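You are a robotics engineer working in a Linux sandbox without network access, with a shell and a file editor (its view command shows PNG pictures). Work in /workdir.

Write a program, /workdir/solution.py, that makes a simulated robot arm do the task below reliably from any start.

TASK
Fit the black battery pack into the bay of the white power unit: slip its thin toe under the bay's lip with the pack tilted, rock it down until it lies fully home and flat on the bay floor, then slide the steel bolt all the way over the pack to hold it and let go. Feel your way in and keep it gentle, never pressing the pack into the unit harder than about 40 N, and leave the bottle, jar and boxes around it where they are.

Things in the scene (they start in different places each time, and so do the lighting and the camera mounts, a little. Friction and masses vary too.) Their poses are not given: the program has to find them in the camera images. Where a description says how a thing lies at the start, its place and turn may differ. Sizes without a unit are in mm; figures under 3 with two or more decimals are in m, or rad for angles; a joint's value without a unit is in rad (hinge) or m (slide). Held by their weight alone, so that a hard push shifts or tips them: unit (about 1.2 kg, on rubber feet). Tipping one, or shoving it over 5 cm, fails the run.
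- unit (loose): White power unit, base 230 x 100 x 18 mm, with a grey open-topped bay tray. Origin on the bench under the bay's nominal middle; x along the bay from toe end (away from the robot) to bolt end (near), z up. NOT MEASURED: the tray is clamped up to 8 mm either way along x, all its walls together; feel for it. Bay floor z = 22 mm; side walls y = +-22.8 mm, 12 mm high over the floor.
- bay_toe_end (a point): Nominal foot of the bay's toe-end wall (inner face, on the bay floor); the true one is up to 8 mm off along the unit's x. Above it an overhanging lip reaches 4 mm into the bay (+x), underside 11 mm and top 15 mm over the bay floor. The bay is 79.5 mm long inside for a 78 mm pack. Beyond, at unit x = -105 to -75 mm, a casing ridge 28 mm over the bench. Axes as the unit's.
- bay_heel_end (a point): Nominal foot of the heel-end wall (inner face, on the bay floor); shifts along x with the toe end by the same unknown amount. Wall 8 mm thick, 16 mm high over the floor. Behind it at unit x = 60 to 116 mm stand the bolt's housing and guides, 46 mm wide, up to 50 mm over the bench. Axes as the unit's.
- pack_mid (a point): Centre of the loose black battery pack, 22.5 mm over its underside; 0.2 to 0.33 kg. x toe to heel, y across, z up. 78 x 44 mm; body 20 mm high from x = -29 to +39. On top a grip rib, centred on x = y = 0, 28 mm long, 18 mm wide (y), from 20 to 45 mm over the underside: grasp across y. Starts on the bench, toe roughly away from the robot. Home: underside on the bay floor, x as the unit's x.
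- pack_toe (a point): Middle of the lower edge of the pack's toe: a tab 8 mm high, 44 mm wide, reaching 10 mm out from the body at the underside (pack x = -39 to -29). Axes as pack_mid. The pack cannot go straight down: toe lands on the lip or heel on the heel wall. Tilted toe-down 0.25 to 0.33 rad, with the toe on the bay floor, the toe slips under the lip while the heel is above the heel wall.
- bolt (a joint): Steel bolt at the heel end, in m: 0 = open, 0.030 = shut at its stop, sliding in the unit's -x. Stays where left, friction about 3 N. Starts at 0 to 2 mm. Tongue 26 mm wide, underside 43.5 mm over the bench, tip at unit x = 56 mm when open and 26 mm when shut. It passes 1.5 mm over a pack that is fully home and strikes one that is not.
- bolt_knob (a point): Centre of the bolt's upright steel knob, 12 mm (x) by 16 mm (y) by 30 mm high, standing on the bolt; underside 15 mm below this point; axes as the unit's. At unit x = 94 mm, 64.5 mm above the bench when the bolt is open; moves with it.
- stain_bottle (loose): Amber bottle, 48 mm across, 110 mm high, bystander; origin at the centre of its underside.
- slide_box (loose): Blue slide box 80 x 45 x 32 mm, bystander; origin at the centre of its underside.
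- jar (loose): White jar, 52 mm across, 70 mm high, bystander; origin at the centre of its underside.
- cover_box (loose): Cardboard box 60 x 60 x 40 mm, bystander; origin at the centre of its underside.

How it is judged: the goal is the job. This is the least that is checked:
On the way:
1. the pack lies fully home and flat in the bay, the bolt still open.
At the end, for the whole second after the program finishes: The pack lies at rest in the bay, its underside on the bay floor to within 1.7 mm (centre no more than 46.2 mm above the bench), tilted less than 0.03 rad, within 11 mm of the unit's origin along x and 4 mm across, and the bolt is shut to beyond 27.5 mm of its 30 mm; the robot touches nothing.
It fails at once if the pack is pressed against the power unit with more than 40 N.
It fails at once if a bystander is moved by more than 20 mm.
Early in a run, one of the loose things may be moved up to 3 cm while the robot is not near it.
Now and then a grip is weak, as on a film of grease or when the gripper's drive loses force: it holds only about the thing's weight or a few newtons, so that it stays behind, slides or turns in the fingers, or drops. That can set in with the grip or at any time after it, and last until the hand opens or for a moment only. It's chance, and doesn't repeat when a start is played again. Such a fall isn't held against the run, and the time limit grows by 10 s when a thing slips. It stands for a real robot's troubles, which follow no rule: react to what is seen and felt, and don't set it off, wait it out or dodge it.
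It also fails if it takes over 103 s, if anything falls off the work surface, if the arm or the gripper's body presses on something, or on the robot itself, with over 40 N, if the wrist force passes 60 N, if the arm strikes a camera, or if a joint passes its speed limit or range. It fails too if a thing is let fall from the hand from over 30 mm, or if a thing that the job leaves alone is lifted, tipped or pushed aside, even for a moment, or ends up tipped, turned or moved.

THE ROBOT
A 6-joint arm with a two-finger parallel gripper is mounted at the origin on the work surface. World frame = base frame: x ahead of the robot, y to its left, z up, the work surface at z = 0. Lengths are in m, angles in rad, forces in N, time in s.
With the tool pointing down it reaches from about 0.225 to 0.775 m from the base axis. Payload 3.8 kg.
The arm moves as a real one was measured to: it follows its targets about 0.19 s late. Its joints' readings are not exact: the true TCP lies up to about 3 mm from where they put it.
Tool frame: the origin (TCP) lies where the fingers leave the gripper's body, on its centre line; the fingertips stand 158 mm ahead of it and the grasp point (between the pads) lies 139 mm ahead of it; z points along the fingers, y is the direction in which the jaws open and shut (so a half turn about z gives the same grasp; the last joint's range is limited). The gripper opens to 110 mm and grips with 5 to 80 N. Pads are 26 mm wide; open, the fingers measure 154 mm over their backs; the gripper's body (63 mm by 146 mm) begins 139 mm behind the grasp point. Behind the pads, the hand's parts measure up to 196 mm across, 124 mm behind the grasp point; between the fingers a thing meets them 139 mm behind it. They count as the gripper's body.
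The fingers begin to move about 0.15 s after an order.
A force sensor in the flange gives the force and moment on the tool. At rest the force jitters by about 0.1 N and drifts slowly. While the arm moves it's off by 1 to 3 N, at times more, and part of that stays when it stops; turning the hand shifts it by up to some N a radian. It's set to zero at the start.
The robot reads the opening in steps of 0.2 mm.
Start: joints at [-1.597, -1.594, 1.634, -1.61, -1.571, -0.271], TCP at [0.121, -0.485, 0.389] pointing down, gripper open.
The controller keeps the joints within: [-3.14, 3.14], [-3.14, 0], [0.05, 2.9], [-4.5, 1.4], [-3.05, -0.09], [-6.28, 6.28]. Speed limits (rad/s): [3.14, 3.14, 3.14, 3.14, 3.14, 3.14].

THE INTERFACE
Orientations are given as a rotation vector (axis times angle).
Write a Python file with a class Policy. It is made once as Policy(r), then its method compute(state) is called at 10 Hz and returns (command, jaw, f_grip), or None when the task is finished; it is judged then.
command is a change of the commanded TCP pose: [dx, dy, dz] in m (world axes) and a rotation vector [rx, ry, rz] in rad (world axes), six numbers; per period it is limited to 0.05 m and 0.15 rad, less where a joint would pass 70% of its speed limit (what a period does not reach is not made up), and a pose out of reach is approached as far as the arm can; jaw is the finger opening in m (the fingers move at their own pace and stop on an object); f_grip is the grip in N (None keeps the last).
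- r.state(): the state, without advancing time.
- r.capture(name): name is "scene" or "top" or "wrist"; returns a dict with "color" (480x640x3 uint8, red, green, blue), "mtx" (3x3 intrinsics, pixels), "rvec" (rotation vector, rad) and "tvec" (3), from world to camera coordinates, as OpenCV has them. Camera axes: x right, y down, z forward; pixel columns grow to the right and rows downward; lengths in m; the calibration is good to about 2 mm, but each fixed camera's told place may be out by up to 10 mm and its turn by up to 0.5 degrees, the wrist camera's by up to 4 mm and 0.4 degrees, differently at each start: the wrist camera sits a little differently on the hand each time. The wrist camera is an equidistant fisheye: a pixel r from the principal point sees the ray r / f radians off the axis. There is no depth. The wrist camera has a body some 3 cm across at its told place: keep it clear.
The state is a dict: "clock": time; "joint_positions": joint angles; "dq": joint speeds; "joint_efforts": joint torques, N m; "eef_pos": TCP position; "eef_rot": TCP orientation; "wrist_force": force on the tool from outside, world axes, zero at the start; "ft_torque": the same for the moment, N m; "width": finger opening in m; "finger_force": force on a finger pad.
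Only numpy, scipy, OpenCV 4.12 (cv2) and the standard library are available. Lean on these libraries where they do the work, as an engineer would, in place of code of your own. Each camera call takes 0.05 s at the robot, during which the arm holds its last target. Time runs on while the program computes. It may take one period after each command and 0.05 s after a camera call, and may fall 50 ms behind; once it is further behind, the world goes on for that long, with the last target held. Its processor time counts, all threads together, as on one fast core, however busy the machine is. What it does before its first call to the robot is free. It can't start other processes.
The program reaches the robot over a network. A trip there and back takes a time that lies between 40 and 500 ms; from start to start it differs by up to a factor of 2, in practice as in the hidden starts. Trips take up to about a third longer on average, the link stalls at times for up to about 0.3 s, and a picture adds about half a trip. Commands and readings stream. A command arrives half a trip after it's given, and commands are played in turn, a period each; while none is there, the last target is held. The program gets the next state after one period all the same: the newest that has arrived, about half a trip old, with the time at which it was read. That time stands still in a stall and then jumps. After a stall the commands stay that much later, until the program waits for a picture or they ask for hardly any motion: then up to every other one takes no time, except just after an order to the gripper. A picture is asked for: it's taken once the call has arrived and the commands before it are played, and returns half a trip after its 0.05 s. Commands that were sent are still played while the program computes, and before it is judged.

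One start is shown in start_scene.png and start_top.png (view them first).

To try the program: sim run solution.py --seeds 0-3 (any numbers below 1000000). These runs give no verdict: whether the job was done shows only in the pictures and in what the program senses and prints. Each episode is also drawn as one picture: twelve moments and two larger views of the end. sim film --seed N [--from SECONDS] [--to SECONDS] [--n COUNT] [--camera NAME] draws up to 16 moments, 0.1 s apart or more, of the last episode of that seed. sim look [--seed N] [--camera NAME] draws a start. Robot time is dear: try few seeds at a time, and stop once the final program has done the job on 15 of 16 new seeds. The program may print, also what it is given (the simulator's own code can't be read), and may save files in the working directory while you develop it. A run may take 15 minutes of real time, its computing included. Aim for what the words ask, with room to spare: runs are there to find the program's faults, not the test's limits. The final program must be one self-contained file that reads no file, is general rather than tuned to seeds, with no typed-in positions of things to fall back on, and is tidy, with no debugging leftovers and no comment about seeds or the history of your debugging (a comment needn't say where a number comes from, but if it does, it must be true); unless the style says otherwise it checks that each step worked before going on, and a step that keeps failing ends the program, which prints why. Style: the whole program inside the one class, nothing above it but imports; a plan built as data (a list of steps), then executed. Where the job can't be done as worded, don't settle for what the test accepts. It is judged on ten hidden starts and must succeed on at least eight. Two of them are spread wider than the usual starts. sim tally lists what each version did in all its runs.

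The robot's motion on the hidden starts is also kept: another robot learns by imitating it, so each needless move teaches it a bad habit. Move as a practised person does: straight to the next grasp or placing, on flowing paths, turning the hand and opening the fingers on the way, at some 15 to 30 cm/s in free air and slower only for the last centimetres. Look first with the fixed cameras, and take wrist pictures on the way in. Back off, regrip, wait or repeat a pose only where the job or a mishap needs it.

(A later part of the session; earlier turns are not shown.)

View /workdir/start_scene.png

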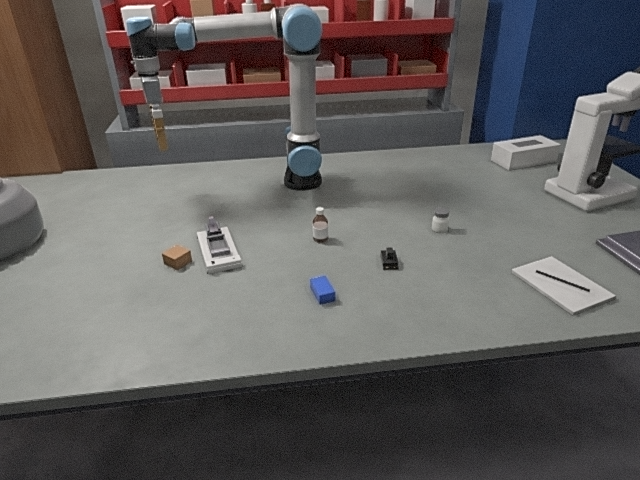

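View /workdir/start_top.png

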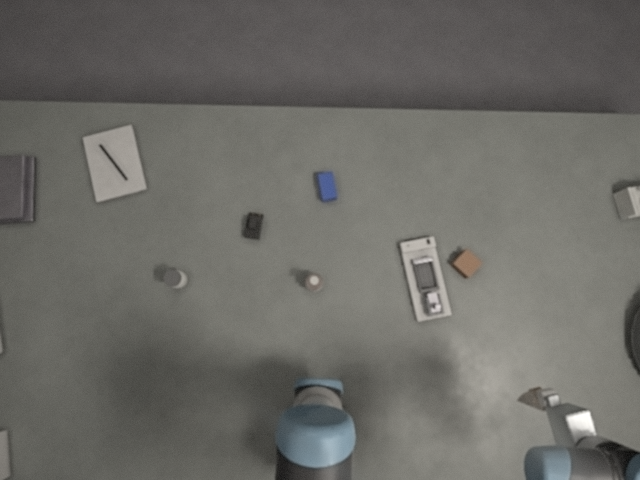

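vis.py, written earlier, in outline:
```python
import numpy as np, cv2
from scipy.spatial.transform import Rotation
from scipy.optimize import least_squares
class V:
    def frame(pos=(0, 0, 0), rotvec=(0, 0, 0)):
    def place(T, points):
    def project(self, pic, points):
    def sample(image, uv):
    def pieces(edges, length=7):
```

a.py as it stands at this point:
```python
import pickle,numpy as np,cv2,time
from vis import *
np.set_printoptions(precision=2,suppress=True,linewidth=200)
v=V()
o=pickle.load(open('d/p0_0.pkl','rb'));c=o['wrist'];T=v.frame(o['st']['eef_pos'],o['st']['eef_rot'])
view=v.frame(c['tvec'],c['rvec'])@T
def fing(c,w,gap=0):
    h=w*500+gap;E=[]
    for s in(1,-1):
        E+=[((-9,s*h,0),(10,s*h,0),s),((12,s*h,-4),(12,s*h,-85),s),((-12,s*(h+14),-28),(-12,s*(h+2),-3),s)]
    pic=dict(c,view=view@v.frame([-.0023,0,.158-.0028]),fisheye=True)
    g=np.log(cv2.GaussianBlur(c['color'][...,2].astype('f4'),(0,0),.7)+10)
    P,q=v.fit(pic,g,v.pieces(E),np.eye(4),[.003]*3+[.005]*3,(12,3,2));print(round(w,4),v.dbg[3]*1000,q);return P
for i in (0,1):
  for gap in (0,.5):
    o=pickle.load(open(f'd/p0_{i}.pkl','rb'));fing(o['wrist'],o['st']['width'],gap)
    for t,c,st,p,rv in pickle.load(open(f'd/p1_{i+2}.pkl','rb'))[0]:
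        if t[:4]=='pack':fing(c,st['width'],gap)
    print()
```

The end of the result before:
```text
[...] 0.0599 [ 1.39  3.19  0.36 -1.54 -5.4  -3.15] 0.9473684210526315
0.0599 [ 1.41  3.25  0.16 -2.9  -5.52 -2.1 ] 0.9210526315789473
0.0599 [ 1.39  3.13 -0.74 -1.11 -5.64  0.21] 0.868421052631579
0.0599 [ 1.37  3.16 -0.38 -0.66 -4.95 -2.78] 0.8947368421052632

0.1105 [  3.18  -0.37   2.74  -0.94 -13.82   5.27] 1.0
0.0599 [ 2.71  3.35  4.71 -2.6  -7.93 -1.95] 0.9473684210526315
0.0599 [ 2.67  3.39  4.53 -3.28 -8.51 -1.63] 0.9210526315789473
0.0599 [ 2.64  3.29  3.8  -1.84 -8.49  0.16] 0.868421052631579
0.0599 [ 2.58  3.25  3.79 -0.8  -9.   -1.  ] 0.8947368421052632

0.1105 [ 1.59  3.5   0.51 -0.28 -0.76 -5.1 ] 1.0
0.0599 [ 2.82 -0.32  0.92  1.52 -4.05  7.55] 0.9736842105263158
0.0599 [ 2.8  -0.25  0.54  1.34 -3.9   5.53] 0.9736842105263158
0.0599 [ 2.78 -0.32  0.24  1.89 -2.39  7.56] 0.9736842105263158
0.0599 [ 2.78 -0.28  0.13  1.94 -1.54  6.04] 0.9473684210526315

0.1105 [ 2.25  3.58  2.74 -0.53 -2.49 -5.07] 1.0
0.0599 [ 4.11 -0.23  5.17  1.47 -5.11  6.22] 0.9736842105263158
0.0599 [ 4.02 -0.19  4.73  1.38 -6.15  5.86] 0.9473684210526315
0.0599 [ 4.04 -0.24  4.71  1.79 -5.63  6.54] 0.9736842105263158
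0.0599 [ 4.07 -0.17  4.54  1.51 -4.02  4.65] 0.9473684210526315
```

```bash
cd /workdir; cat > a.py <<'E'
import pickle,numpy as np,cv2,time
from vis import *
np.set_printoptions(precision=2,suppress=True,linewidth=200)
v=V()
o=pickle.load(open('d/p0_0.pkl','rb'));c=o['wrist'];T=v.frame(o['st']['eef_pos'],o['st']['eef_rot'])
view=v.frame(c['tvec'],c['rvec'])@T
inv=np.linalg.inv
def fing(c,w):
    h=w*500;E=[]
    for s in(1,-1):
        E+=[((-9,s*h,0),(10,s*h,0),s),((12,s*h,-4),(12,s*h,-85),s),((-12,s*(h+14),-28),(-12,s*(h+2),-3),s)]
    pic=dict(c,view=view,fisheye=True);F=v.frame([-.0023,0,.158-.0028],[0,-.004,0])
    g=np.log(cv2.GaussianBlur(c['color'][...,2].astype('f4'),(0,0),.7)+10)
    P,q=v.fit(pic,g,v.pieces(E),F,[.003]*3+[.003]*3,(12,3,2));return view@P@inv(F)@inv(view)
out=[];D=[]
for i,un,pk in ((0,(.5216,-.0731,3.405),(.4609,.2439,3.36)),(1,(.5244,.1763,2.904),(.5939,-.0861,2.897))):
    o=pickle.load(open(f'd/p0_{1-i}.pkl','rb'));C=fing(o['wrist'],o['st']['width'])
    for t,c,st,p,rv in pickle.load(open(f'd/p1_{i+2}.pkl','rb'))[0]:
        if t[:3]=='top':continue
        pic=dict(c,view=C@v.frame(c['tvec'],c['rvec']),fisheye=True)
        D.append((i,t,pic,un if t[0]=='u' else pk))
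        if t[:4]!='unit':continue
        g=np.log(cv2.GaussianBlur(c['color'].mean(2).astype('f4'),(0,0),.7)+10)
        E=[]
        for s in(1,-1):E+=[((-70,s*50,17),(15,s*50,17),s),((-102,s*50,27),(-78,s*50,27),s)]
        E+=[((-105,-45,28),(-105,45,28),1)]
        P=v.frame([*un[:2],0],[0,0,un[2]])
        for sg in (1,-1):
            m=v.pieces([(a,b,s*sg) for a,b,s in E])
            Q,q=v.fit(pic,g,m,P,[.02,.02,.003,.003,.003,.05],(20,4,2));print(t,sg,Q[:3,3]*1000,v.dbg[3]*1000,q)
            if sg==1 or q>bq:bq=q;B=Q
        X,Y=np.meshgrid(np.arange(-.125,.125,.00025),np.arange(-.06,.06,.00025),indexing='ij')
        im=v.sample(c['color'],v.project(pic,v.place(B,np.stack([X,Y,X*0+.034],-1))))[...,::-1].copy()
        for x in range(-120,121,10): cv2.line(im,(0,(x+125)*4),(20,(x+125)*4),(0,0,255));cv2.putText(im,str(x),(22,(x+125)*4+4),0,.4,(0,0,255))
        for y in range(-50,51,10): cv2.line(im,((y+60)*4,0),((y+60)*4,20),(0,0,255))
        out.append(im)
cv2.imwrite('m.png',np.hstack([out[k] for k in (0,1,3,4)]))
pickle.dump(D,open('D.pkl','wb'))
E
python3 a.py
```

View /workdir/m.png

```text
unit_hi 1 [513.34 -94.62   5.16] [13.57 18.63  5.16  0.46 -0.7  12.16] 0.813953488372093
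unit_hi -1 [540.76 -83.15   0.98] [-15.88  14.7    0.98   0.16  -0.29   5.45] 1.0
unit_lo 1 [512.09 -82.     6.41] [11.5   6.12  6.41  0.3  -1.24 10.53] 0.6511627906976745
unit_lo -1 [526.21 -87.47   0.85] [-0.71 15.08  0.85  0.18 -1.59  4.92] 0.627906976744186
unit_lo2 1 [509.53 -80.54   7.78] [13.59  4.04  7.78  0.01 -0.23 -0.95] 0.627906976744186
unit_lo2 -1 [540.8  -83.21   0.99] [-15.9   14.76   0.99   0.11  -0.95   5.99] 1.0
unit_hi 1 [529.15 179.34  -0.07] [-3.9  -4.08 -0.07  0.15  0.22  6.38] 0.6744186046511628
unit_hi -1 [522.66 164.88  -0.6 ] [-1.   11.51 -0.6   0.02 -0.06 -9.02] 0.37209302325581395
unit_lo 1 [532.81 186.53 -11.71] [ -5.76 -11.92 -11.71  -0.68   0.35 -32.95] 0.4186046511627907
unit_lo -1 [523.33 165.34  -1.63] [-1.54 10.9  -1.63 -0.02 -0.13 -6.49] 0.4418604651162791
unit_lo2 1 [524.39 188.19  -8.97] [  2.81 -11.55  -8.97  -0.37  -0.88  -0.64] 0.6046511627906976
unit_lo2 -1 [523.16 165.34  -1.94] [ -1.38  10.95  -1.94   0.07  -0.2  -11.77] 0.37209302325581395
```

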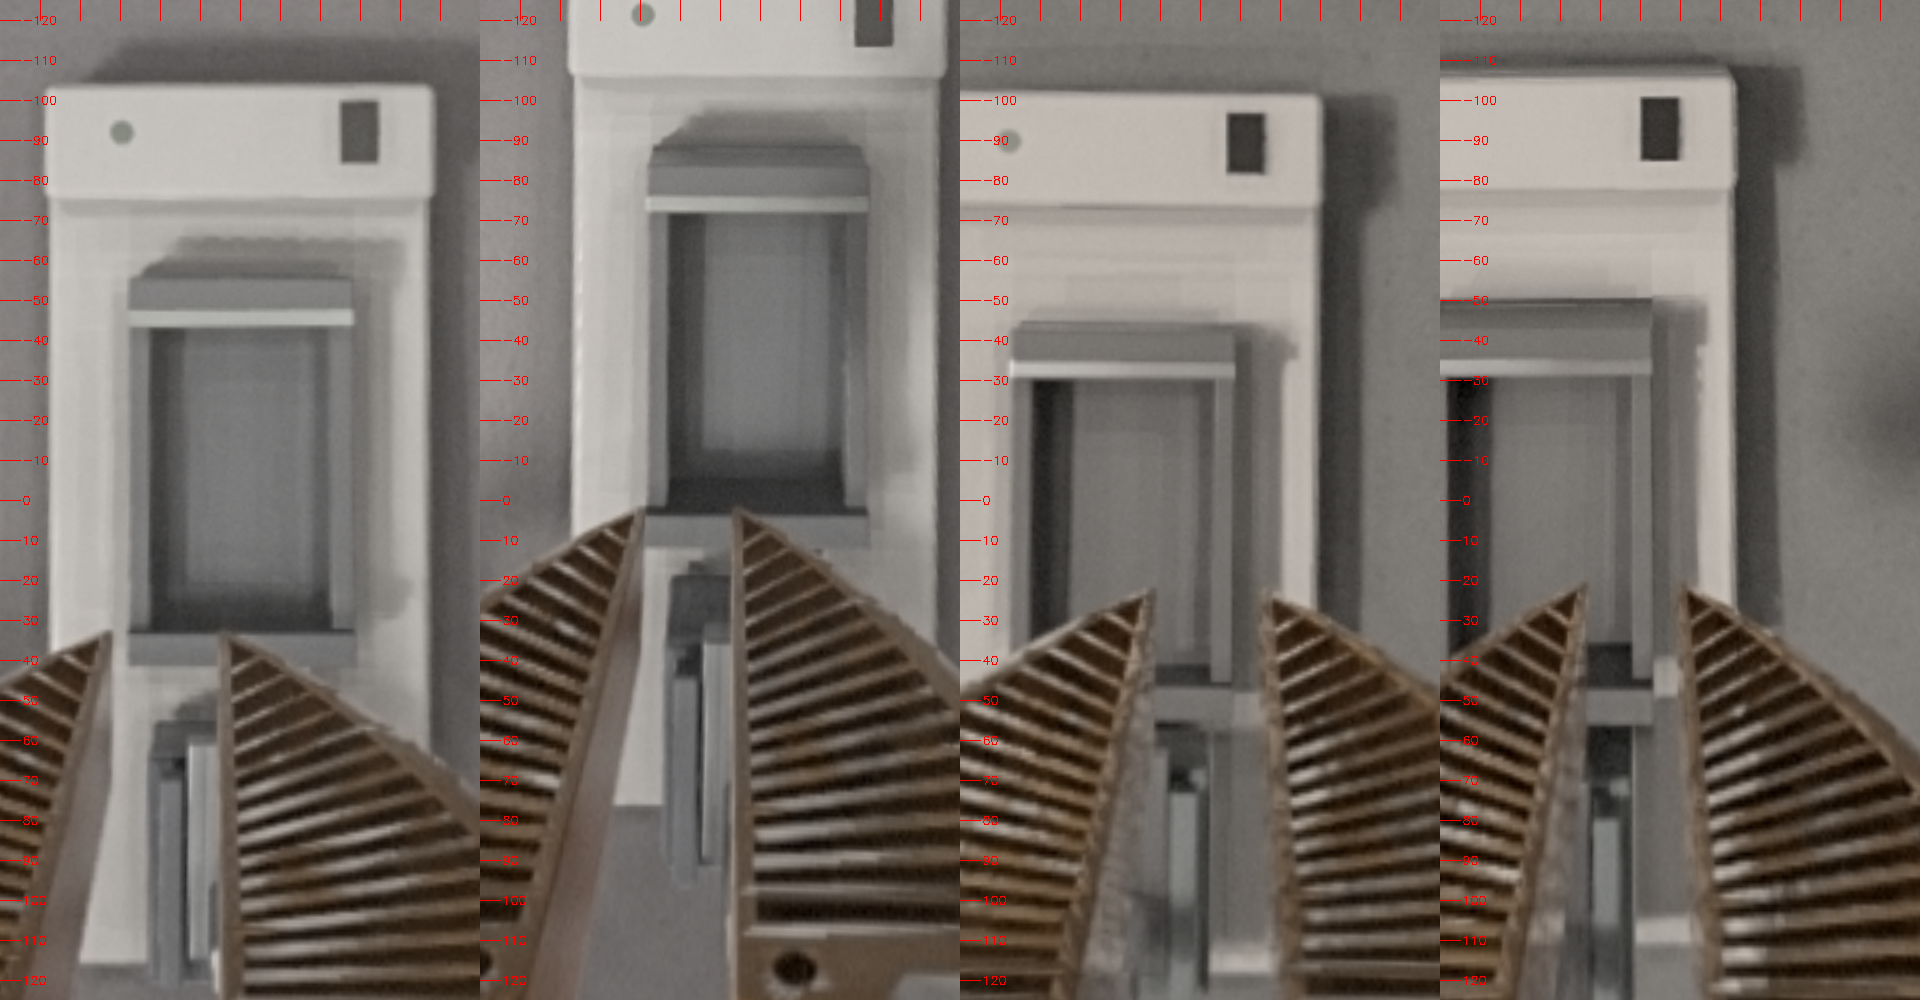

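```bash
cd /workdir; cat > solution.py <<'E'
import itertools

import cv2
import numpy as np
from numpy.linalg import inv, norm
from scipy.interpolate import BPoly
from scipy.optimize import least_squares
from scipy.spatial.transform import Rotation


class Policy:
    """Fits the battery pack toe first into the power unit's bay and shuts the bolt over it."""

    class Fault(Exception):
        """A step's check has failed."""

    DT = 0.1
    FINGER = 0.158
    OPEN = 0.046
    GRIP = 35.0
    TILT = 0.30
    LOOK_HEIGHT = 0.135
    TOE_X, FLOOR_Z = -0.03975, 0.022

    PACK_BOXES = (((-39, -22, 0), (-29, 22, 8)), ((-29, -22, 0), (39, 22, 20)), ((-14, -9, 20), (14, 9, 45)))
    CONTACTS = ((-36.5, -33.5, -13, -7), (-36.5, -33.5, 7, 13))
    SKETCHES = {
        "pack": (0.015, (-55, 55, -55, 55), [(-39, 39, -22, 22, -0.8, 0)]),
        "unit": (0.022, (-125, 145, -110, 110),
                 [(-105, 125, -50, 50, 0.5, 0), (-48, 48, -28, 28, -0.05, 0), (58, 116, -23, 23, 0.05, 0),
                  (-99, -83, 25, 35, -0.4, 0)]),
        "casing": (0.025, (-125, -30, -70, 70),
                   [(-105, 125, -50, 50, 0.5, 0), (-48, 48, -28, 28, -0.05, 0), (-99, -83, 25, 35, -0.4, 0)]),
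        "bottle": (0.095, (-36, 36, -36, 36),
                   [(-24, 24, -14, 14, -0.2, 0.5), (-14, 14, -24, 24, -0.2, 0.5), (-20, 20, -20, 20, -0.2, 0.5),
                    (-12, 12, -12, 12, 0.5, 0.1)]),
    }

    def __init__(self, r):
        self.robot = r
        self.state = r.state()
        self.forces = [self.state["wrist_force"]]
        self.target = self.measured()
        self.jaw = self.state["width"]
        self.mount = np.eye(4)
        self.hold = None
        self.plan = [
            ("survey the bench", self.survey),
            ("pick up the pack", self.pick),
            ("carry it to the unit", self.carry),
            ("aim at the bay", self.aim),
            ("slip the toe under the lip", self.toe_in),
            ("rock the pack home", self.rock),
            ("shut the bolt", self.shut_bolt),
            ("withdraw", self.withdraw),
        ]
        self.ticks = self.execute()

    def compute(self, state):
        self.state = state
        self.forces.append(state["wrist_force"])
        pose = next(self.ticks, None)
        if pose is None:
            return None
        turn = Rotation.from_matrix(pose[:3, :3] @ self.target[:3, :3].T).as_rotvec()
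        command = np.r_[pose[:3, 3] - self.target[:3, 3], turn]
        self.target = pose
        return command, self.jaw, self.GRIP

    def execute(self):
        for name, step in self.plan:
            try:
                self.note(name)
                yield from step()
            except self.Fault as fault:
                print(name, fault)
                return

    def note(self, *a):
        pass

    # ---- steps

    def survey(self):
        self.calibrate(self.look("wrist"))
        pic = self.look("top")
        bench = self.frame((0.53, 0, 0), (0, 0, np.pi))
        self.unit, unit_score = self.search(pic, "unit", bench, (0.22, 0.42), np.arange(-0.9, 0.91, 0.1), 4)
        self.pack, pack_score = self.search(pic, "pack", bench, (0.28, 0.48), np.arange(-1.5, 1.51, 0.2), 4)
        self.bottle, bottle_score = self.search(pic, "bottle", bench, (0.30, 0.45), [0], 3)
        self.note("scores", unit_score, pack_score, bottle_score)
        yield from ()

    def pick(self):
        self.jaw = self.OPEN
        yield from self.glide([self.pack @ self.hand(0.02, self.LOOK_HEIGHT)], 0.30)
        self.pack = self.find_pack(self.look("wrist"), self.pack)
        grasp = self.pack @ self.hand(0, 0.024)
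        yield from self.glide([self.pack @ self.hand(0, 0.09), self.pack @ self.hand(0, 0.06), grasp], 0.15)
        self.jaw = 0.0
        yield from self.wait(lambda: self.state["finger_force"] > 0.5 * self.GRIP and self.state["width"] < 0.021, 2.0)
        self.hold = inv(grasp) @ self.pack

    def carry(self):
        self.bay = self.unit @ self.frame((self.TOE_X, 0, self.FLOOR_Z))
        start, end = self.target, self.tool_for(0.009, 0.050, self.TILT)
        yield from self.follow(self.route(start, end), 0.25)

    def aim(self):
        pic = self.look("wrist")
        self.find_hold(pic)
        self.unit = self.search(pic, "casing", self.unit, (0.055, 0.055), np.arange(-0.4, 0.41, 0.05), 2)[0]
        self.find_bay(pic)
        yield from self.glide([self.tool_for(0.009, 0.04, self.TILT), self.tool_for(0.009, 0.021, self.TILT)], 0.08)
        pic = self.look("wrist")
        self.find_hold(pic)
        self.find_bay(pic)

    def toe_in(self):
        yield from self.wait(lambda: False, 0.3)
        down = lambda s: self.tool_for(0.009, 0.021 - s, self.TILT)
        yield from self.glide([down(0.003)], 0.02)
        s = yield from self.feel(down, 0.003, 0.018, 0.012, -self.bay[:3, 2], 5)
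        self.note("entry", s)
        if s is not None:
            raise self.Fault("early contact")
        s = yield from self.feel(down, 0.018, 0.025, 0.002, -self.bay[:3, 2], 3)
        self.note("floor", s)
        if s is None:
            raise self.Fault("no floor")
        self.bay = self.bay @ self.frame((0, 0, 0.021 - s))
        ahead = lambda s: self.tool_for(0.009 - s, 0.0007, self.TILT)
        yield from self.glide([ahead(0), ahead(0.0045)], 0.02)
        s = yield from self.feel(ahead, 0.0045, 0.010, 0.002, -self.bay[:3, 0], 2.5)
        self.note("wall", s)
        if s is None:
            raise self.Fault("no wall")
        self.bay = self.bay @ self.frame((0.009 - s - 0.008 * np.sin(self.TILT), 0, 0))

    def rock(self):
        def rocked(s):
            tilt = self.TILT - s / 0.078
            return self.tool_for(0.008 * np.sin(tilt) + 0.0004, 0.001, tilt)
        yield from self.glide([rocked(0)], 0.02)
        yield from self.wait(lambda: False, 0.6)
        s = yield from self.feel(rocked, 0, self.TILT * 0.078, 0.010, -self.bay[:3, 2], 8)
        self.note("rock", s)
        down = lambda s: self.tool_for(0.0006, 0.001 - s, 0)
        if s is None:
            s = yield from self.feel(down, 0, 0.004, 0.002, -self.bay[:3, 2], 4)
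            self.note("seat", s)
            if s is not None:
                yield down(s)
        pic = self.look("wrist")
        self.find_hold(pic)
        self.find_bay(pic)
        self.note("pack in bay", self.offset(self.bay, pic["tool"] @ self.hold @ self.frame((-0.039, 0, 0))))

    def shut_bolt(self):
        self.jaw, self.hold = 0.036, None
        yield from self.wait(lambda: self.state["width"] > 0.024, 1.5)
        at = lambda x, z=0.058: self.unit @ self.hand(x, z)
        yield from self.glide([self.shifted(self.target, (0, 0, 0.018)), at(0.02, 0.062), at(0.119)], 0.15)
        self.jaw = 0.0
        yield from self.wait(lambda: self.state["width"] < 0.008, 1.5)
        push = lambda s: at(0.113 - s)
        s = yield from self.feel(push, -0.006, 0.027, 0.02, -self.unit[:3, 0], 12)
        self.note("bolt", s)
        s = yield from self.feel(push, 0.027, 0.036, 0.003, -self.unit[:3, 0], 4)
        self.note("stop", s)

    def withdraw(self):
        yield from self.glide([self.unit @ self.hand(0.092, 0.058), self.unit @ self.hand(0.095, 0.11)], 0.15)
        self.look("wrist")

    # ---- poses

    @staticmethod
    def frame(pos=(0, 0, 0), rotvec=(0, 0, 0)):
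        pose = np.eye(4)
        pose[:3, :3] = cv2.Rodrigues(np.array(rotvec, float))[0]
        pose[:3, 3] = pos
        return pose

    @staticmethod
    def place(pose, points):
        return np.asarray(points) @ pose[:3, :3].T + pose[:3, 3]

    @staticmethod
    def offset(origin, pose):
        """Shift and turn of a pose, in the axes of another."""
        rel = inv(origin) @ pose
        return np.r_[rel[:3, 3], Rotation.from_matrix(rel[:3, :3]).as_rotvec()]

    def shifted(self, pose, by):
        return self.frame(by) @ pose

    def measured(self):
        return self.frame(self.state["eef_pos"], self.state["eef_rot"])

    def hand(self, x, z):
        """The tool pointing down, fingertips at (x, 0, z) of a thing, camera on its -x side."""
        return self.frame((x, 0, z + self.FINGER), (np.pi, 0, 0))

    def tool_for(self, gap, height, tilt):
        """The tool pose that holds the toe's lower edge this far from the toe wall and the floor."""
        return self.bay @ self.frame((gap, 0, height), (0, -tilt, 0)) @ self.frame((0.039, 0, 0)) @ inv(self.hold)

    # ---- motion

    def curve(self, poses):
        """Poses along the Bezier curve of the fingertips, the turn done by the time it is 80% along."""
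        tips = np.array([self.place(p, (0, 0, self.FINGER)) for p in poses])
        tips = BPoly(tips[:, None], [0, 1])(np.linspace(0, 1, 60))
        run = np.r_[0, np.cumsum(norm(np.diff(tips, axis=0), axis=1) + 1e-9)]
        turn = self.offset(poses[0], poses[-1])[3:]

        def pose_at(u):
            v = min(u / 0.85, 1)
            pose = poses[0] @ self.frame(rotvec=turn * v * v * (3 - 2 * v))
            pose[:3, 3] = [np.interp(u * run[-1], run, c) for c in tips.T] - pose[:3, 2] * self.FINGER
            return pose
        return pose_at, run[-1], norm(turn)

    def glide(self, poses, speed):
        yield from self.follow([self.target, *poses], speed)

    def follow(self, poses, speed):
        pose_at, length, turn = self.curve(poses)
        ramp = max(0.2, min(0.6, speed / 0.4))
        count = int(np.ceil((max(length / speed, turn / 0.6) + ramp) / self.DT))
        t = (np.arange(count) + 0.5) * self.DT
        pace = np.sin(np.pi / 2 * (np.minimum(t, t[::-1]) / ramp).clip(0, 1)) ** 2
        for u in np.cumsum(pace) / pace.sum():
            yield pose_at(u)

    def route(self, start, end):
        """The shortest low arc that carries the pack clear of the bottle and the bolt's knob."""
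        a, b = (self.place(p @ self.hold, (0, 0, 0)) for p in (start, end))
        side = np.cross((0, 0, 1), b - a) / (norm((b - a)[:2]) + 1e-9)
        knob = self.place(self.unit, (0.094, 0, 0))
        best = None
        for swing, rise in itertools.product(np.arange(-0.24, 0.25, 0.02), (0, 0.04, 0.08, 0.12)):
            top = b[2] + 0.005 + rise
            via = [a + (0, 0, top - a[2]), a + 0.3 * (b - a) + swing * side, a + 0.75 * (b - a) + swing * side]
            via[1][2] = via[2][2] = top
            path = BPoly(np.array([a, *via, b])[:, None], [0, 1])(np.linspace(0, 1, 40))
            cost = norm(np.diff(path, axis=0), axis=1).sum() + 2 * rise
            for centre, radius, height in ((self.bottle[:3, 3], 0.12, 0.13), (knob, 0.09, 0.10)):
                gap = norm((path - centre)[:, :2], axis=1)
                room = min(radius, gap[0], gap[-1])
                cost += 20 * np.minimum(room - gap, height - path[:, 2]).max().clip(0)
            if best is None or cost < best[0]:
                best = cost, via
        return [start, *(self.shifted(start, p - a) for p in best[1]), end]

    def wait(self, done, limit):
        for _ in range(round(limit / self.DT)):
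            if done():
                return True
            yield self.target
        return done()

    def feel(self, path, begin, end, speed, direction, limit):
        """Moves along path(s) until the force against it passes the limit; returns s there, or None."""
        zero = np.median(self.forces[-4:], axis=0)
        marks = np.arange(begin - 0.01, end + 0.001, 0.0001)
        places = np.array([path(s)[:3, 3] for s in marks])
        s = begin
        while True:
            seen = marks[norm(places - self.state["eef_pos"], axis=1).argmin()]
            if -(self.state["wrist_force"] - zero) @ direction > limit:
                return seen
            if s >= end and seen > end - max(0.0002, speed * 0.4):
                return None
            s = min(end, s + speed * self.DT)
            yield path(s)

    # ---- vision

    def look(self, name):
        shot = self.robot.capture(name)
        view = self.frame(shot["tvec"], shot["rvec"])
        color = cv2.GaussianBlur(shot["color"].astype(np.float32), (0, 0), 0.7)
        pic = {"mtx": shot["mtx"], "fisheye": name == "wrist", "view": view, "log": np.log(color + 10)}
        pic["grey"] = np.log(color @ np.float32([0.4, 0.45, 0.15]) + 10)
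        if name == "wrist":
            if not hasattr(self, "told"):
                self.told = view @ self.measured()
            pic["tool"] = inv(view) @ self.told
            pic["view"] = self.mount @ view
        return pic

    def project(self, pic, points):
        q = self.place(pic["view"], points)
        r = np.hypot(q[..., 0], q[..., 1]) + 1e-12
        gain = np.arctan2(r, q[..., 2]) / r if pic["fisheye"] else 1 / q[..., 2]
        return q[..., :2] * gain[..., None] * np.diag(pic["mtx"])[:2] + pic["mtx"][:2, 2]

    @staticmethod
    def sample(image, uv):
        grid = uv.reshape(len(uv), -1, 2).astype(np.float32)
        values = cv2.remap(image, grid, None, cv2.INTER_LINEAR, borderMode=cv2.BORDER_REPLICATE)
        return values.reshape(uv.shape[:-1] + image.shape[2:])

    def search(self, pic, name, guess, reach, yaws, step):
        """Matches a thing's sketch, at each yaw, to the picture seen from above; returns pose and score."""
        height, (x0, x1, y0, y1), patches = self.SKETCHES[name]
        rx, ry = (int(r * 1000 / step) * step for r in reach)
        x, y = np.mgrid[x0 - rx:x1 + rx:step, y0 - ry:y1 + ry:step] / 1000
        log = self.sample(pic["log"], self.project(pic, self.place(guess, np.dstack([x, y, 0 * x + height]))))
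        plan = np.dstack([log.max(2), 1.5 * (log[..., 0] - log[..., 2])])
        x, y = np.mgrid[x0:x1:step, y0:y1:step]
        best = None
        for yaw in yaws:
            u, v = x * np.cos(yaw) + y * np.sin(yaw), y * np.cos(yaw) - x * np.sin(yaw)
            sketch = np.zeros(x.shape + (2,), np.float32)
            for u0, u1, v0, v1, *shade in patches:
                cover = (np.minimum.reduce([u - u0, u1 - u, v - v0, v1 - v]) / step + 0.5).clip(0, 1)
                sketch += cover[..., None] * (shade - sketch)
            _, score, _, (j, i) = cv2.minMaxLoc(cv2.matchTemplate(plan, sketch, cv2.TM_CCOEFF_NORMED))
            if best is None or score > best[1]:
                best = guess @ self.frame(((i * step - rx) / 1000, (j * step - ry) / 1000, 0), (0, 0, yaw)), score
        return best

    @staticmethod
    def pieces(edges):
        """Cuts edges (from, to, sign; mm) into short pieces. Sign 1: brighter on the left, from above."""
        ends, signs = [], []
        for a, b, sign in edges:
            cuts = np.linspace(a, b, max(2, round(norm(np.subtract(b, a)) / 7) + 1))
            ends += zip(cuts[:-1], cuts[1:])
            signs += [sign] * (len(cuts) - 1)
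        return np.array(ends) / 1000, np.array(signs)

    @staticmethod
    def outline(x0, x1, y0, y1, z, sign):
        corners = [(x0, y0, z), (x1, y0, z), (x1, y1, z), (x0, y1, z)]
        return [(a, b, sign) for a, b in zip(corners, corners[1:] + corners[:1])]

    @staticmethod
    def crosses(eye, points, box, reach):
        """Whether the rays from the eye pass through the box before `reach` times the way to the points."""
        t = (np.array(box)[:, None] - eye) / (points - eye + 1e-9)
        enter, leave = t.min(0).max(1), t.max(0).min(1)
        return (enter < leave) & (enter < reach)

    def in_view(self, pic, pose, model, behind_pack=False):
        """The pieces of a model that the hand, and the pack in it, leave in sight."""
        ends, signs = model
        mask = np.zeros((480, 640), np.uint8)
        half = self.state["width"] * 500
        hulls = [(pic["tool"], [(x, s * (half + y), z) for x in (-15, 13) for y, z in ((0, 158), (3, 158), (16, 128), (42, 50), (0, 40))])
                 for s in (-1, 1)]
        if behind_pack:
            hulls += [(pic["tool"] @ self.hold, list(itertools.product(*zip(*box)))) for box in self.PACK_BOXES]
        for origin, corners in hulls:
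            uv = self.project(pic, self.place(origin, np.array(corners) / 1000))
            cv2.fillConvexPoly(mask, cv2.convexHull(uv.round().astype(np.int32)), 255)
        mask[420:] = mask[:2] = mask[:, :2] = mask[:, -2:] = 255
        mask = cv2.dilate(mask, np.ones((5, 5), np.uint8))
        keep = self.sample(mask, self.project(pic, self.place(pose, ends))).max(1) == 0
        return ends[keep], signs[keep]

    def fit(self, pic, image, model, prior, sigma, spans):
        """Refines a pose by laying the model's edges on the picture's; returns it and the share that fit."""
        ends, signs = model
        if len(ends) < 6:
            return prior, 0.0
        rows = np.arange(len(ends))
        pose = lambda x: prior @ self.frame(x[:3] * sigma[:3], x[3:] * sigma[3:])
        x = np.zeros(6)
        for span in spans:
            uv = self.project(pic, self.place(pose(x), ends))
            along = uv[:, 1] - uv[:, 0]
            normal = along[:, ::-1] * (1, -1) / (norm(along, axis=1)[:, None] + 1e-9)
            steps = np.arange(-span - 3, span + 3.1, 0.5)
            line = uv[:, None, 0] + np.linspace(0.15, 0.85, 7)[:, None] * along[:, None]
            profile = self.sample(image, line[:, :, None] + steps[:, None] * normal[:, None, None]).mean(1)
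            slope = np.gradient(profile, 0.5, axis=1)
            slope = np.where(signs[:, None] == 0, abs(slope), slope * signs[:, None]).clip(0)

            # The image shift that most pieces agree on decides which edge each piece takes.
            shifts = np.mgrid[-span:span + 0.1:0.5, -span:span + 0.1:0.5].reshape(2, -1)
            index = np.rint((normal @ shifts - steps[0]) * 2).astype(int).clip(0, len(steps) - 1)
            expected = normal @ shifts[:, np.sqrt(slope)[rows[:, None], index].sum(0).argmax()]
            near = np.exp(-0.5 * ((steps - expected[:, None]) / min(span, 2.5)) ** 2)
            k = (slope * near)[:, 2:-2].argmax(1) + 2
            k += np.stack([slope[rows, k + j] for j in (-1, 0, 1)]).argmax(0) - 1
            a, b, c = (slope[rows, k + j] for j in (-1, 0, 1))
            found = steps[k] + 0.5 * (0.5 * (a - c) / np.minimum(a - 2 * b + c, -1e-6)).clip(-1, 1)
            target = uv.mean(1) + normal * found[:, None]
            weight = (b / 0.05).clip(0, 1)
            miss = lambda x: ((self.project(pic, self.place(pose(x), ends)).mean(1) - target) * normal).sum(1)
            x = least_squares(lambda x: np.r_[miss(x) * weight / 0.4, x], x, loss="soft_l1", ftol=1e-3).x
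        self.dbg = (ends, signs, target, miss(x), b)
        return pose(x), np.mean((abs(miss(x)) < 1) & (weight > 0.3))

    def calibrate(self, pic):
        """Finds how the wrist camera sits on the hand from the outline of the open fingers."""
        edges = []
        for s in (-1, 1):
            y = s * self.state["width"] * 500
            edges += [((-9, y, 0), (10, y, 0), s), ((12, y, -4), (12, y, -85), s),
                      ((-12, y + 14 * s, -28), (-12, y + 2 * s, -3), s)]
        tips = pic["tool"] @ self.frame((-0.0023, 0, 0.1552), (0, -0.004, 0))
        seen, share = self.fit(pic, pic["log"][..., 2].copy(), self.pieces(edges), tips, [0.003] * 6, (12, 3, 2))
        self.mount = pic["view"] @ seen @ inv(tips) @ inv(pic["view"])
        self.note("mount", self.offset(tips, seen), share)

    def pack_edges(self, pic, pose):
        """The pack's edges as the camera sees them: its dark outline, its creases and the bright contacts."""
        eye = inv(pic["view"] @ pose)[:3, 3] * 1000
        edges = []
        for box in np.array(self.PACK_BOXES, float):
            for axis, i, j in itertools.product(range(3), (0, 1), (0, 1)):
                p, q = (axis + 1) % 3, (axis + 2) % 3
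                a, b = box.copy()
                a[p] = b[p] = box[i, p]
                a[q] = b[q] = box[j, q]
                facing = [(eye[p] - a[p]) * (2 * i - 1), (eye[q] - a[q]) * (2 * j - 1)]
                if max(facing) > 0 and (min(facing) < 0 or min(facing) > 40):
                    dark_left = np.cross(b - a, box.mean(0) - a) @ (eye - a) > 0
                    edges.append((a, b, 0 if min(facing) > 0 else -1 if dark_left else 1))
        ends, signs = self.pieces(edges)
        mids = ends.mean(1) * 1000
        cores = [(np.add(lo, 0.05), np.subtract(hi, 0.05)) for lo, hi in self.PACK_BOXES]
        signs[np.any([self.crosses(eye, mids, core, 2) for core in cores], 0)] = 0
        if eye[2] > 40:
            gold = self.pieces([e for c in self.CONTACTS for e in self.outline(*c, 8.3, 1)] * 2)
            ends, signs = np.r_[ends, gold[0]], np.r_[signs, gold[1]]
        keep = ~np.any([self.crosses(eye, ends.mean(1) * 1000, core, 1) for core in cores], 0)
        return self.in_view(pic, pose, (ends[keep], signs[keep]))

    def fit_pack(self, pic, pose, sigma, spans):
        return self.fit(pic, pic["grey"], self.pack_edges(pic, pose), pose, sigma, spans)

    def find_pack(self, pic, guess):
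        pose, score = self.search(pic, "pack", guess, (0.06, 0.06), np.arange(-0.6, 0.61, 0.075), 2)
        pose, share = self.fit_pack(pic, pose, (0.005, 0.005, 0.001, 0.002, 0.002, 0.1), (8, 4, 3))
        pose, share = self.fit_pack(pic, pose, (0.005, 0.005, 0.001, 0.002, 0.002, 0.1), (2, 1.5))
        self.note("pack", self.offset(guess, pose), score, share)
        return pose

    def find_hold(self, pic):
        pose, share = self.fit_pack(pic, pic["tool"] @ self.hold, (0.001, 0.0003, 0.001, 0.002, 0.005, 0.002), (3, 2))
        self.note("hold", self.offset(pic["tool"] @ self.hold, pose), share)
        self.hold = inv(pic["tool"]) @ pose

    def casing_edges(self):
        edges = self.outline(-99, -83, 25, 35, 29, -1) * 2 + [((-105, 46, 27.5), (-105, -46, 27.5), 1)]
        for s in (-1, 1):
            edges += [((-70, s * 50, 17), (60, s * 50, 17), -s), ((-102, s * 50, 27), (-78, s * 50, 27), -s)]
        return self.pieces(edges)

    def tray_edges(self):
        edges = [((4, -22, 15), (4, 22, 15), 0), ((0, -26, 15), (0, 26, 15), 0), ((-8, -26, -4), (-8, 26, -4), 1)]
        for s in (-1, 1):
            edges += [((-7, s * 27.8, 15), (0, s * 27.8, 15), s), ((6, s * 27.8, 12), (78, s * 27.8, 12), s),
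                      ((6, s * 22.8, 12), (78, s * 22.8, 12), 0)]
        return self.pieces(edges)

    def find_bay(self, pic):
        held = self.hold is not None
        model = self.in_view(pic, self.unit, self.casing_edges(), held)
        unit, share = self.fit(pic, pic["grey"], model, self.unit, (0.005, 0.005, 0.003, 0.002, 0.002, 0.05), (6, 3, 2))
        self.note("unit", self.offset(self.unit, unit), share)
        self.unit = unit
        nominal = unit @ self.frame((self.TOE_X, 0, self.FLOOR_Z))
        model = self.in_view(pic, nominal, self.tray_edges(), held)
        bay, share = self.fit(pic, pic["grey"], model, nominal, (0.008, 0.0002, 0.0002, 1e-4, 1e-4, 0.001), (14, 2))
        self.note("bay", self.offset(nominal, bay), share, self.offset(self.bay, bay))
        self.bay = bay
E
cat > wrap.txt <<'E'

import pickle, time, os
_P=Policy
np.set_printoptions(precision=2,suppress=True,linewidth=200)
class _Rob:
    def __init__(s,r,p): s.r=r;s.p=p
    def state(s): return s.r.state()
    def capture(s,n):
        c=s.r.capture(n);p=s.p
        p.pics.append((n,c,{k:getattr(p,k) for k in ('state','mount','told','hold','unit','pack','bay','bottle','jaw','target') if hasattr(p,k)}));return c
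class Policy(_P):
    def __init__(s,r):
        s.pics=[];s.log=[];s.notes=[];s.fn='/workdir/d/%s_%d.pkl'%(TAG,int(time.time()*1000)%10**8);print(s.fn)
        super().__init__(_Rob(r,s))
    def note(s,*a):
        t=' '.join(str(x*1000) if isinstance(x,np.ndarray) else '%.4f'%x if isinstance(x,float) else str(x) for x in a)
        s.notes.append((len(s.log),t));print('%.1f'%s.state['clock'],t)
    def save(s): pickle.dump((s.pics,s.log,s.notes),open(s.fn,'wb'))
    def compute(s,st):
        s.log.append((st,s.target,s.jaw))
        try:o=super().compute(st)
        except Exception: s.save();raise
        if o is None or (len(s.log)%5==0 and np.linalg.norm(st['wrist_force'])>18): s.save()
        return o
E
cat > dev.sh <<'E'
(cat solution.py; echo "TAG='$1'"; cat wrap.txt; [ -n "$3" ] && cat $3) > dev.py; sim run dev.py --seeds $2
E
cat > t1.py <<'E'
import pickle,numpy as np,cv2,time
from solution import Policy
np.set_printoptions(precision=2,suppress=True,linewidth=200)
class Rb:
    def state(s):return s.st
    def capture(s,n):return s.c[n]
class P(Policy):
    def note(s,*a):print(*[x*1000 if isinstance(x,np.ndarray) else np.round(x,2) if isinstance(x,float) else x for x in a],end=' | ')
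o=pickle.load(open('d/p0_0.pkl','rb'));out=[]
for i in range(10,50):
    r=Rb();r.st=o['st'];r.c={'top':dict(o['top'],color=cv2.imread(f'L/t{i}.png')[...,::-1]),'wrist':dict(o['wrist'],color=cv2.imread(f'L/w{i}.png')[...,::-1])}
    p=P(r);t=time.process_time();list(p.survey());print(round(time.process_time()-t,2))
    pic=p.look('top');im=r.c['top']['color'][...,::-1].copy()
    for T,b,z in((p.unit,(-105,125,-50,50),20),(p.pack,(-39,39,-22,22),15),(p.bottle,(-24,24,-24,24),95)):
        uv=p.project(pic,p.place(T,np.array([e[0] for e in p.outline(*b,z,0)])/1000));cv2.polylines(im,[uv.round().astype('i4')],True,(0,0,255))
    out.append(im[140:340,130:510])
cv2.imwrite('m.png',np.vstack([np.hstack(out[k:k+5]) for k in range(0,40,5)]))
for i,u,k in ((2,(.5216,-.0731,3.405),(.4609,.2439,3.36)),(3,(.5244,.1763,2.904),(.5939,-.0861,2.897))):
    o=pickle.load(open(f'd/p0_{3-i}.pkl','rb'));r=Rb();r.st=o['st'];r.c=o;p=P(r);list(p.survey());print()
    for t,c,st,_,_ in pickle.load(open(f'd/p1_{i}.pkl','rb'))[0]:
        if t[:3]=='top':continue
        r.c={'wrist':c};p.state=st;pic=p.look('wrist');print(t,end=' ')
        if t[0]=='p':p.find_pack(pic,p.pack)
        else:
            p.bay=p.unit;p.unit,sc=p.search(pic, "casing", p.unit, (0.055, 0.055), np.arange(-0.4, 0.41, 0.05), 2);p.find_bay(pic);print(sc,p.unit[:3,3]*1000,end='')
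        print()
E
python3 t1.py
```

View /workdir/m.png

```text
mount [ 2.07  3.38  2.76 -3.    2.55 -1.77] 1.0 | scores 0.66 0.89 0.65 | 0.34
mount [ 3.07 -0.87  2.17  5.07  3.79  0.3 ] 1.0 | scores 0.59 0.93 0.81 | 0.31
mount [-1.1   1.26 -1.54 -3.47  1.38  0.77] 1.0 | scores 0.44 0.85 0.62 | 0.31
mount [-0.28 -1.96 -1.17  0.95 -9.09  1.6 ] 0.89 | scores 0.54 0.86 0.62 | 0.29
mount [ 1.47 -0.41 -0.99 -1.11 -0.5   1.6 ] 1.0 | scores 0.47 0.89 0.5 | 0.32
mount [-0.2   3.94 -3.35 -0.79  4.5   3.08] 1.0 | scores 0.71 0.88 0.46 | 0.28
mount [ 2.2   1.13 -0.75 -0.32 -5.52  0.66] 1.0 | scores 0.55 0.93 0.57 | 0.28
mount [-2.45  1.09 -1.78  0.76  1.29  3.95] 1.0 | scores 0.57 0.9 0.6 | 0.27
mount [ 2.26  0.26 -1.83  0.93  1.03  0.3 ] 1.0 | scores 0.7 0.92 0.61 | 0.32
mount [ 0.54  2.78  1.23 -2.68 -7.05  4.39] 1.0 | scores 0.55 0.89 0.56 | 0.31
mount [ 0.11  0.92 -1.65 -3.99  4.17 -4.46] 0.97 | scores 0.59 0.93 0.64 | 0.32
mount [-1.38 -0.28 -1.6   1.92 -3.75  2.78] 0.95 | scores 0.56 0.89 0.62 | 0.33
mount [ 1.03 -0.3   1.2   0.84 -1.58 -0.76] 0.97 | scores 0.6 0.89 0.52 | 0.29
mount [ 1.06 -0.39 -4.31  2.72  0.61  6.46] 1.0 | scores 0.57 0.9 0.61 | 0.29
mount [-3.38  3.64  1.98 -6.14 -6.23 -2.43] 1.0 | scores 0.64 0.84 0.52 | 0.29
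mount [ 1.47  2.79 -1.64 -0.82 -0.16  2.17] 1.0 | scores 0.56 0.87 0.53 | 0.29
mount [ 3.19  1.84 -0.07 -2.23  2.87  1.69] 1.0 | scores 0.7 0.93 0.74 | 0.29
mount [-0.61 -2.4   0.79  4.78 -0.02  2.2 ] 1.0 | scores 0.65 0.87 0.57 | 0.33
mount [-2.37  1.56 -0.07  3.77 -3.95  5.19] 1.0 | scores 0.59 0.87 0.53 | 0.31
mount [ 2.12  0.31 -1.1  -3.56  0.33 -6.4 ] 1.0 | scores 0.44 0.89 0.62 | 0.32
mount [ 2.09  1.05  3.53 -6.77 -4.41  0.02] 1.0 | scores 0.65 0.88 0.57 | 0.31
mount [-2.03 -2.48  0.25  4.58  4.23  1.24] 1.0 | scores 0.74 0.92 0.62 | 0.32
mount [-0.42  1.04 -1.92 -3.01 -4.46  5.23] 0.89 | scores 0.56 0.9 0.51 | 0.31
mount [-3.95  0.83  1.06 -0.86  2.18  3.33] 1.0 | scores 0.74 0.91 0.62 | 0.3
mount [ 2.25  1.36 -1.68  4.96 -0.15  2.36] 1.0 | scores 0.59 0.85 0.59 | 0.31
mount [ 2.35  0.25  3.24 -2.67  1.99 -5.24] 1.0 | scores 0.69 0.91 0.76 | 0.29
mount [-0.92 -0.93  2.59 -5.24 -6.56  2.32] 0.95 | scores 0.64 0.86 0.61 | 0.32
mount [ 0.7   1.48  3.65  1.09  0.22 -0.34] 1.0 | scores 0.65 0.92 0.57 | 0.28
mount [ 1.73 -0.62 -2.42  0.82 -0.23  7.99] 1.0 | scores 0.6 0.9 0.55 | 0.25
mount [-1.46 -1.33 -0.77 -0.67  1.82  0.1 ] 1.0 | scores 0.65 0.9 0.51 | 0.23
mount [ 0.91  3.45  4.22 -5.65  1.39 -3.22] 1.0 | scores 0.59 0.9 0.67 | 0.31
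mount [-1.58  0.43 -2.22  0.54  5.41  1.31] 1.0 | scores 0.55 0.88 0.67 | 0.22
mount [-0.12  1.59 -1.08  0.1  -6.74  3.67] 1.0 | scores 0.51 0.87 0.59 | 0.25
mount [-3.18  0.62 -0.01  2.45  1.12  1.72] 1.0 | scores 0.59 0.9 0.58 | 0.32
mount [ 0.79  2.92 -2.09 -1.95  0.94  0.28] 1.0 | scores 0.41 0.89 0.48 | 0.3
mount [1.86 0.68 1.95 2.24 1.63 1.37] 1.0 | scores 0.64 0.85 0.61 | 0.23
mount [-3.08  1.22  1.05 -3.22 -2.73 -2.89] 1.0 | scores 0.61 0.94 0.6 | 0.23
mount [-1.53  0.27  2.09  3.77 -2.66  2.57] 0.95 | scores 0.47 0.91 0.51 | 0.23
mount [-4.15  2.96  1.94 -4.02 -7.    1.64] 1.0 | scores 0.49 0.89 0.59 | 0.23
mount [-1.89 -1.07 -1.25 -0.11  0.42  0.88] 0.95 | scores 0.62 0.88 0.54 | 0.22
mount [ 1.52  3.47  0.49 -0.8   1.78 -3.84] 1.0 | scores 0.69 0.88 0.58 | 
pack_moving pack [-16.6   10.8    1.29  -1.6    0.84 -77.01] 0.83 0.59 | 
pack_hi pack [ -7.59   9.96   2.    -0.41   4.95 -74.6 ] 0.79 0.81 | 
pack_lo_moving pack [ -7.47   9.92   1.28   1.33   2.35 -73.1 ] 0.72 0.8 | 
pack_lo pack [ -7.62   9.99   1.75  -0.21   3.38 -74.67] 0.71 0.85 | 
unit_hi unit [ 0.75  1.91  1.24 -0.31 -0.42 19.3 ] 0.92 | bay [-7.89  4.71 -0.07 -0.    0.    1.03] 0.87 [-54.63  20.06  23.15  -0.32  -0.41 -29.67] | 0.7062224745750427 [540.93 -83.14   1.24]
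unit_lo unit [ -1.88  -3.68   0.05  -0.22  -0.1  -51.41] 0.95 | bay [-6.54  0.11  0.02 -0.    0.    0.27] 0.9 [-47.99   0.42  22.06  -0.22  -0.11  -1.14] | 0.6551555395126343 [542.63 -82.91   1.29]
unit_lo2 unit [-0.32 -0.19 -0.03 -0.43 -0.67  1.44] 0.94 | bay [-7.83  4.72 -0.06 -0.    0.    0.1 ] 0.76 [-45.92   4.47  21.88  -0.43  -0.67   1.54] | 0.69974285364151 [540.95 -83.18   1.26]
mount [ 2.6  -0.38  0.75 -0.49 -6.25  4.01] 1.0 | scores 0.56 0.88 0.64 | 
pack_moving pack [ 6.06 -0.58  0.75  1.58 -0.38 37.58] 0.78 0.86 | 
pack_hi pack [ 6.37  0.17 -0.63  4.07 -0.18 48.66] 0.79 0.67 | 
pack_lo_moving pack [ 5.79 -0.4   0.82  5.   -1.91 44.58] 0.69 0.8 | 
pack_lo pack [ 5.68 -0.39  0.97  4.21 -2.91 45.48] 0.69 0.77 | 
unit_hi unit [ 0.01  0.35  0.88 -0.04 -1.22  8.64] 0.97 | bay [ 2.27  4.65 -0.66  0.    0.    0.64] 0.97 [-29.25 -19.45  22.18  -0.07  -1.22 -40.72] | 0.7562381029129028 [531.23 198.73   0.88]
unit_lo unit [-0.61 -0.34 -0.39 -0.61 -1.68  1.12] 0.94 | bay [ 3.32  4.5  -1.69  0.    0.    0.1 ] 0.8 [-37.08   4.13  19.85  -0.61  -1.67   1.22] | 0.759381115436554 [531.9  198.92   0.49]
unit_lo2 unit [ 0.4   0.2   0.23 -0.01 -1.22 -0.11] 0.94 | bay [ 2.28  4.65 -0.71  0.    0.    0.44] 0.91 [-37.09   4.86  21.47  -0.01  -1.22   0.32] | 0.7491580247879028 [531.46 198.81   0.72]
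```

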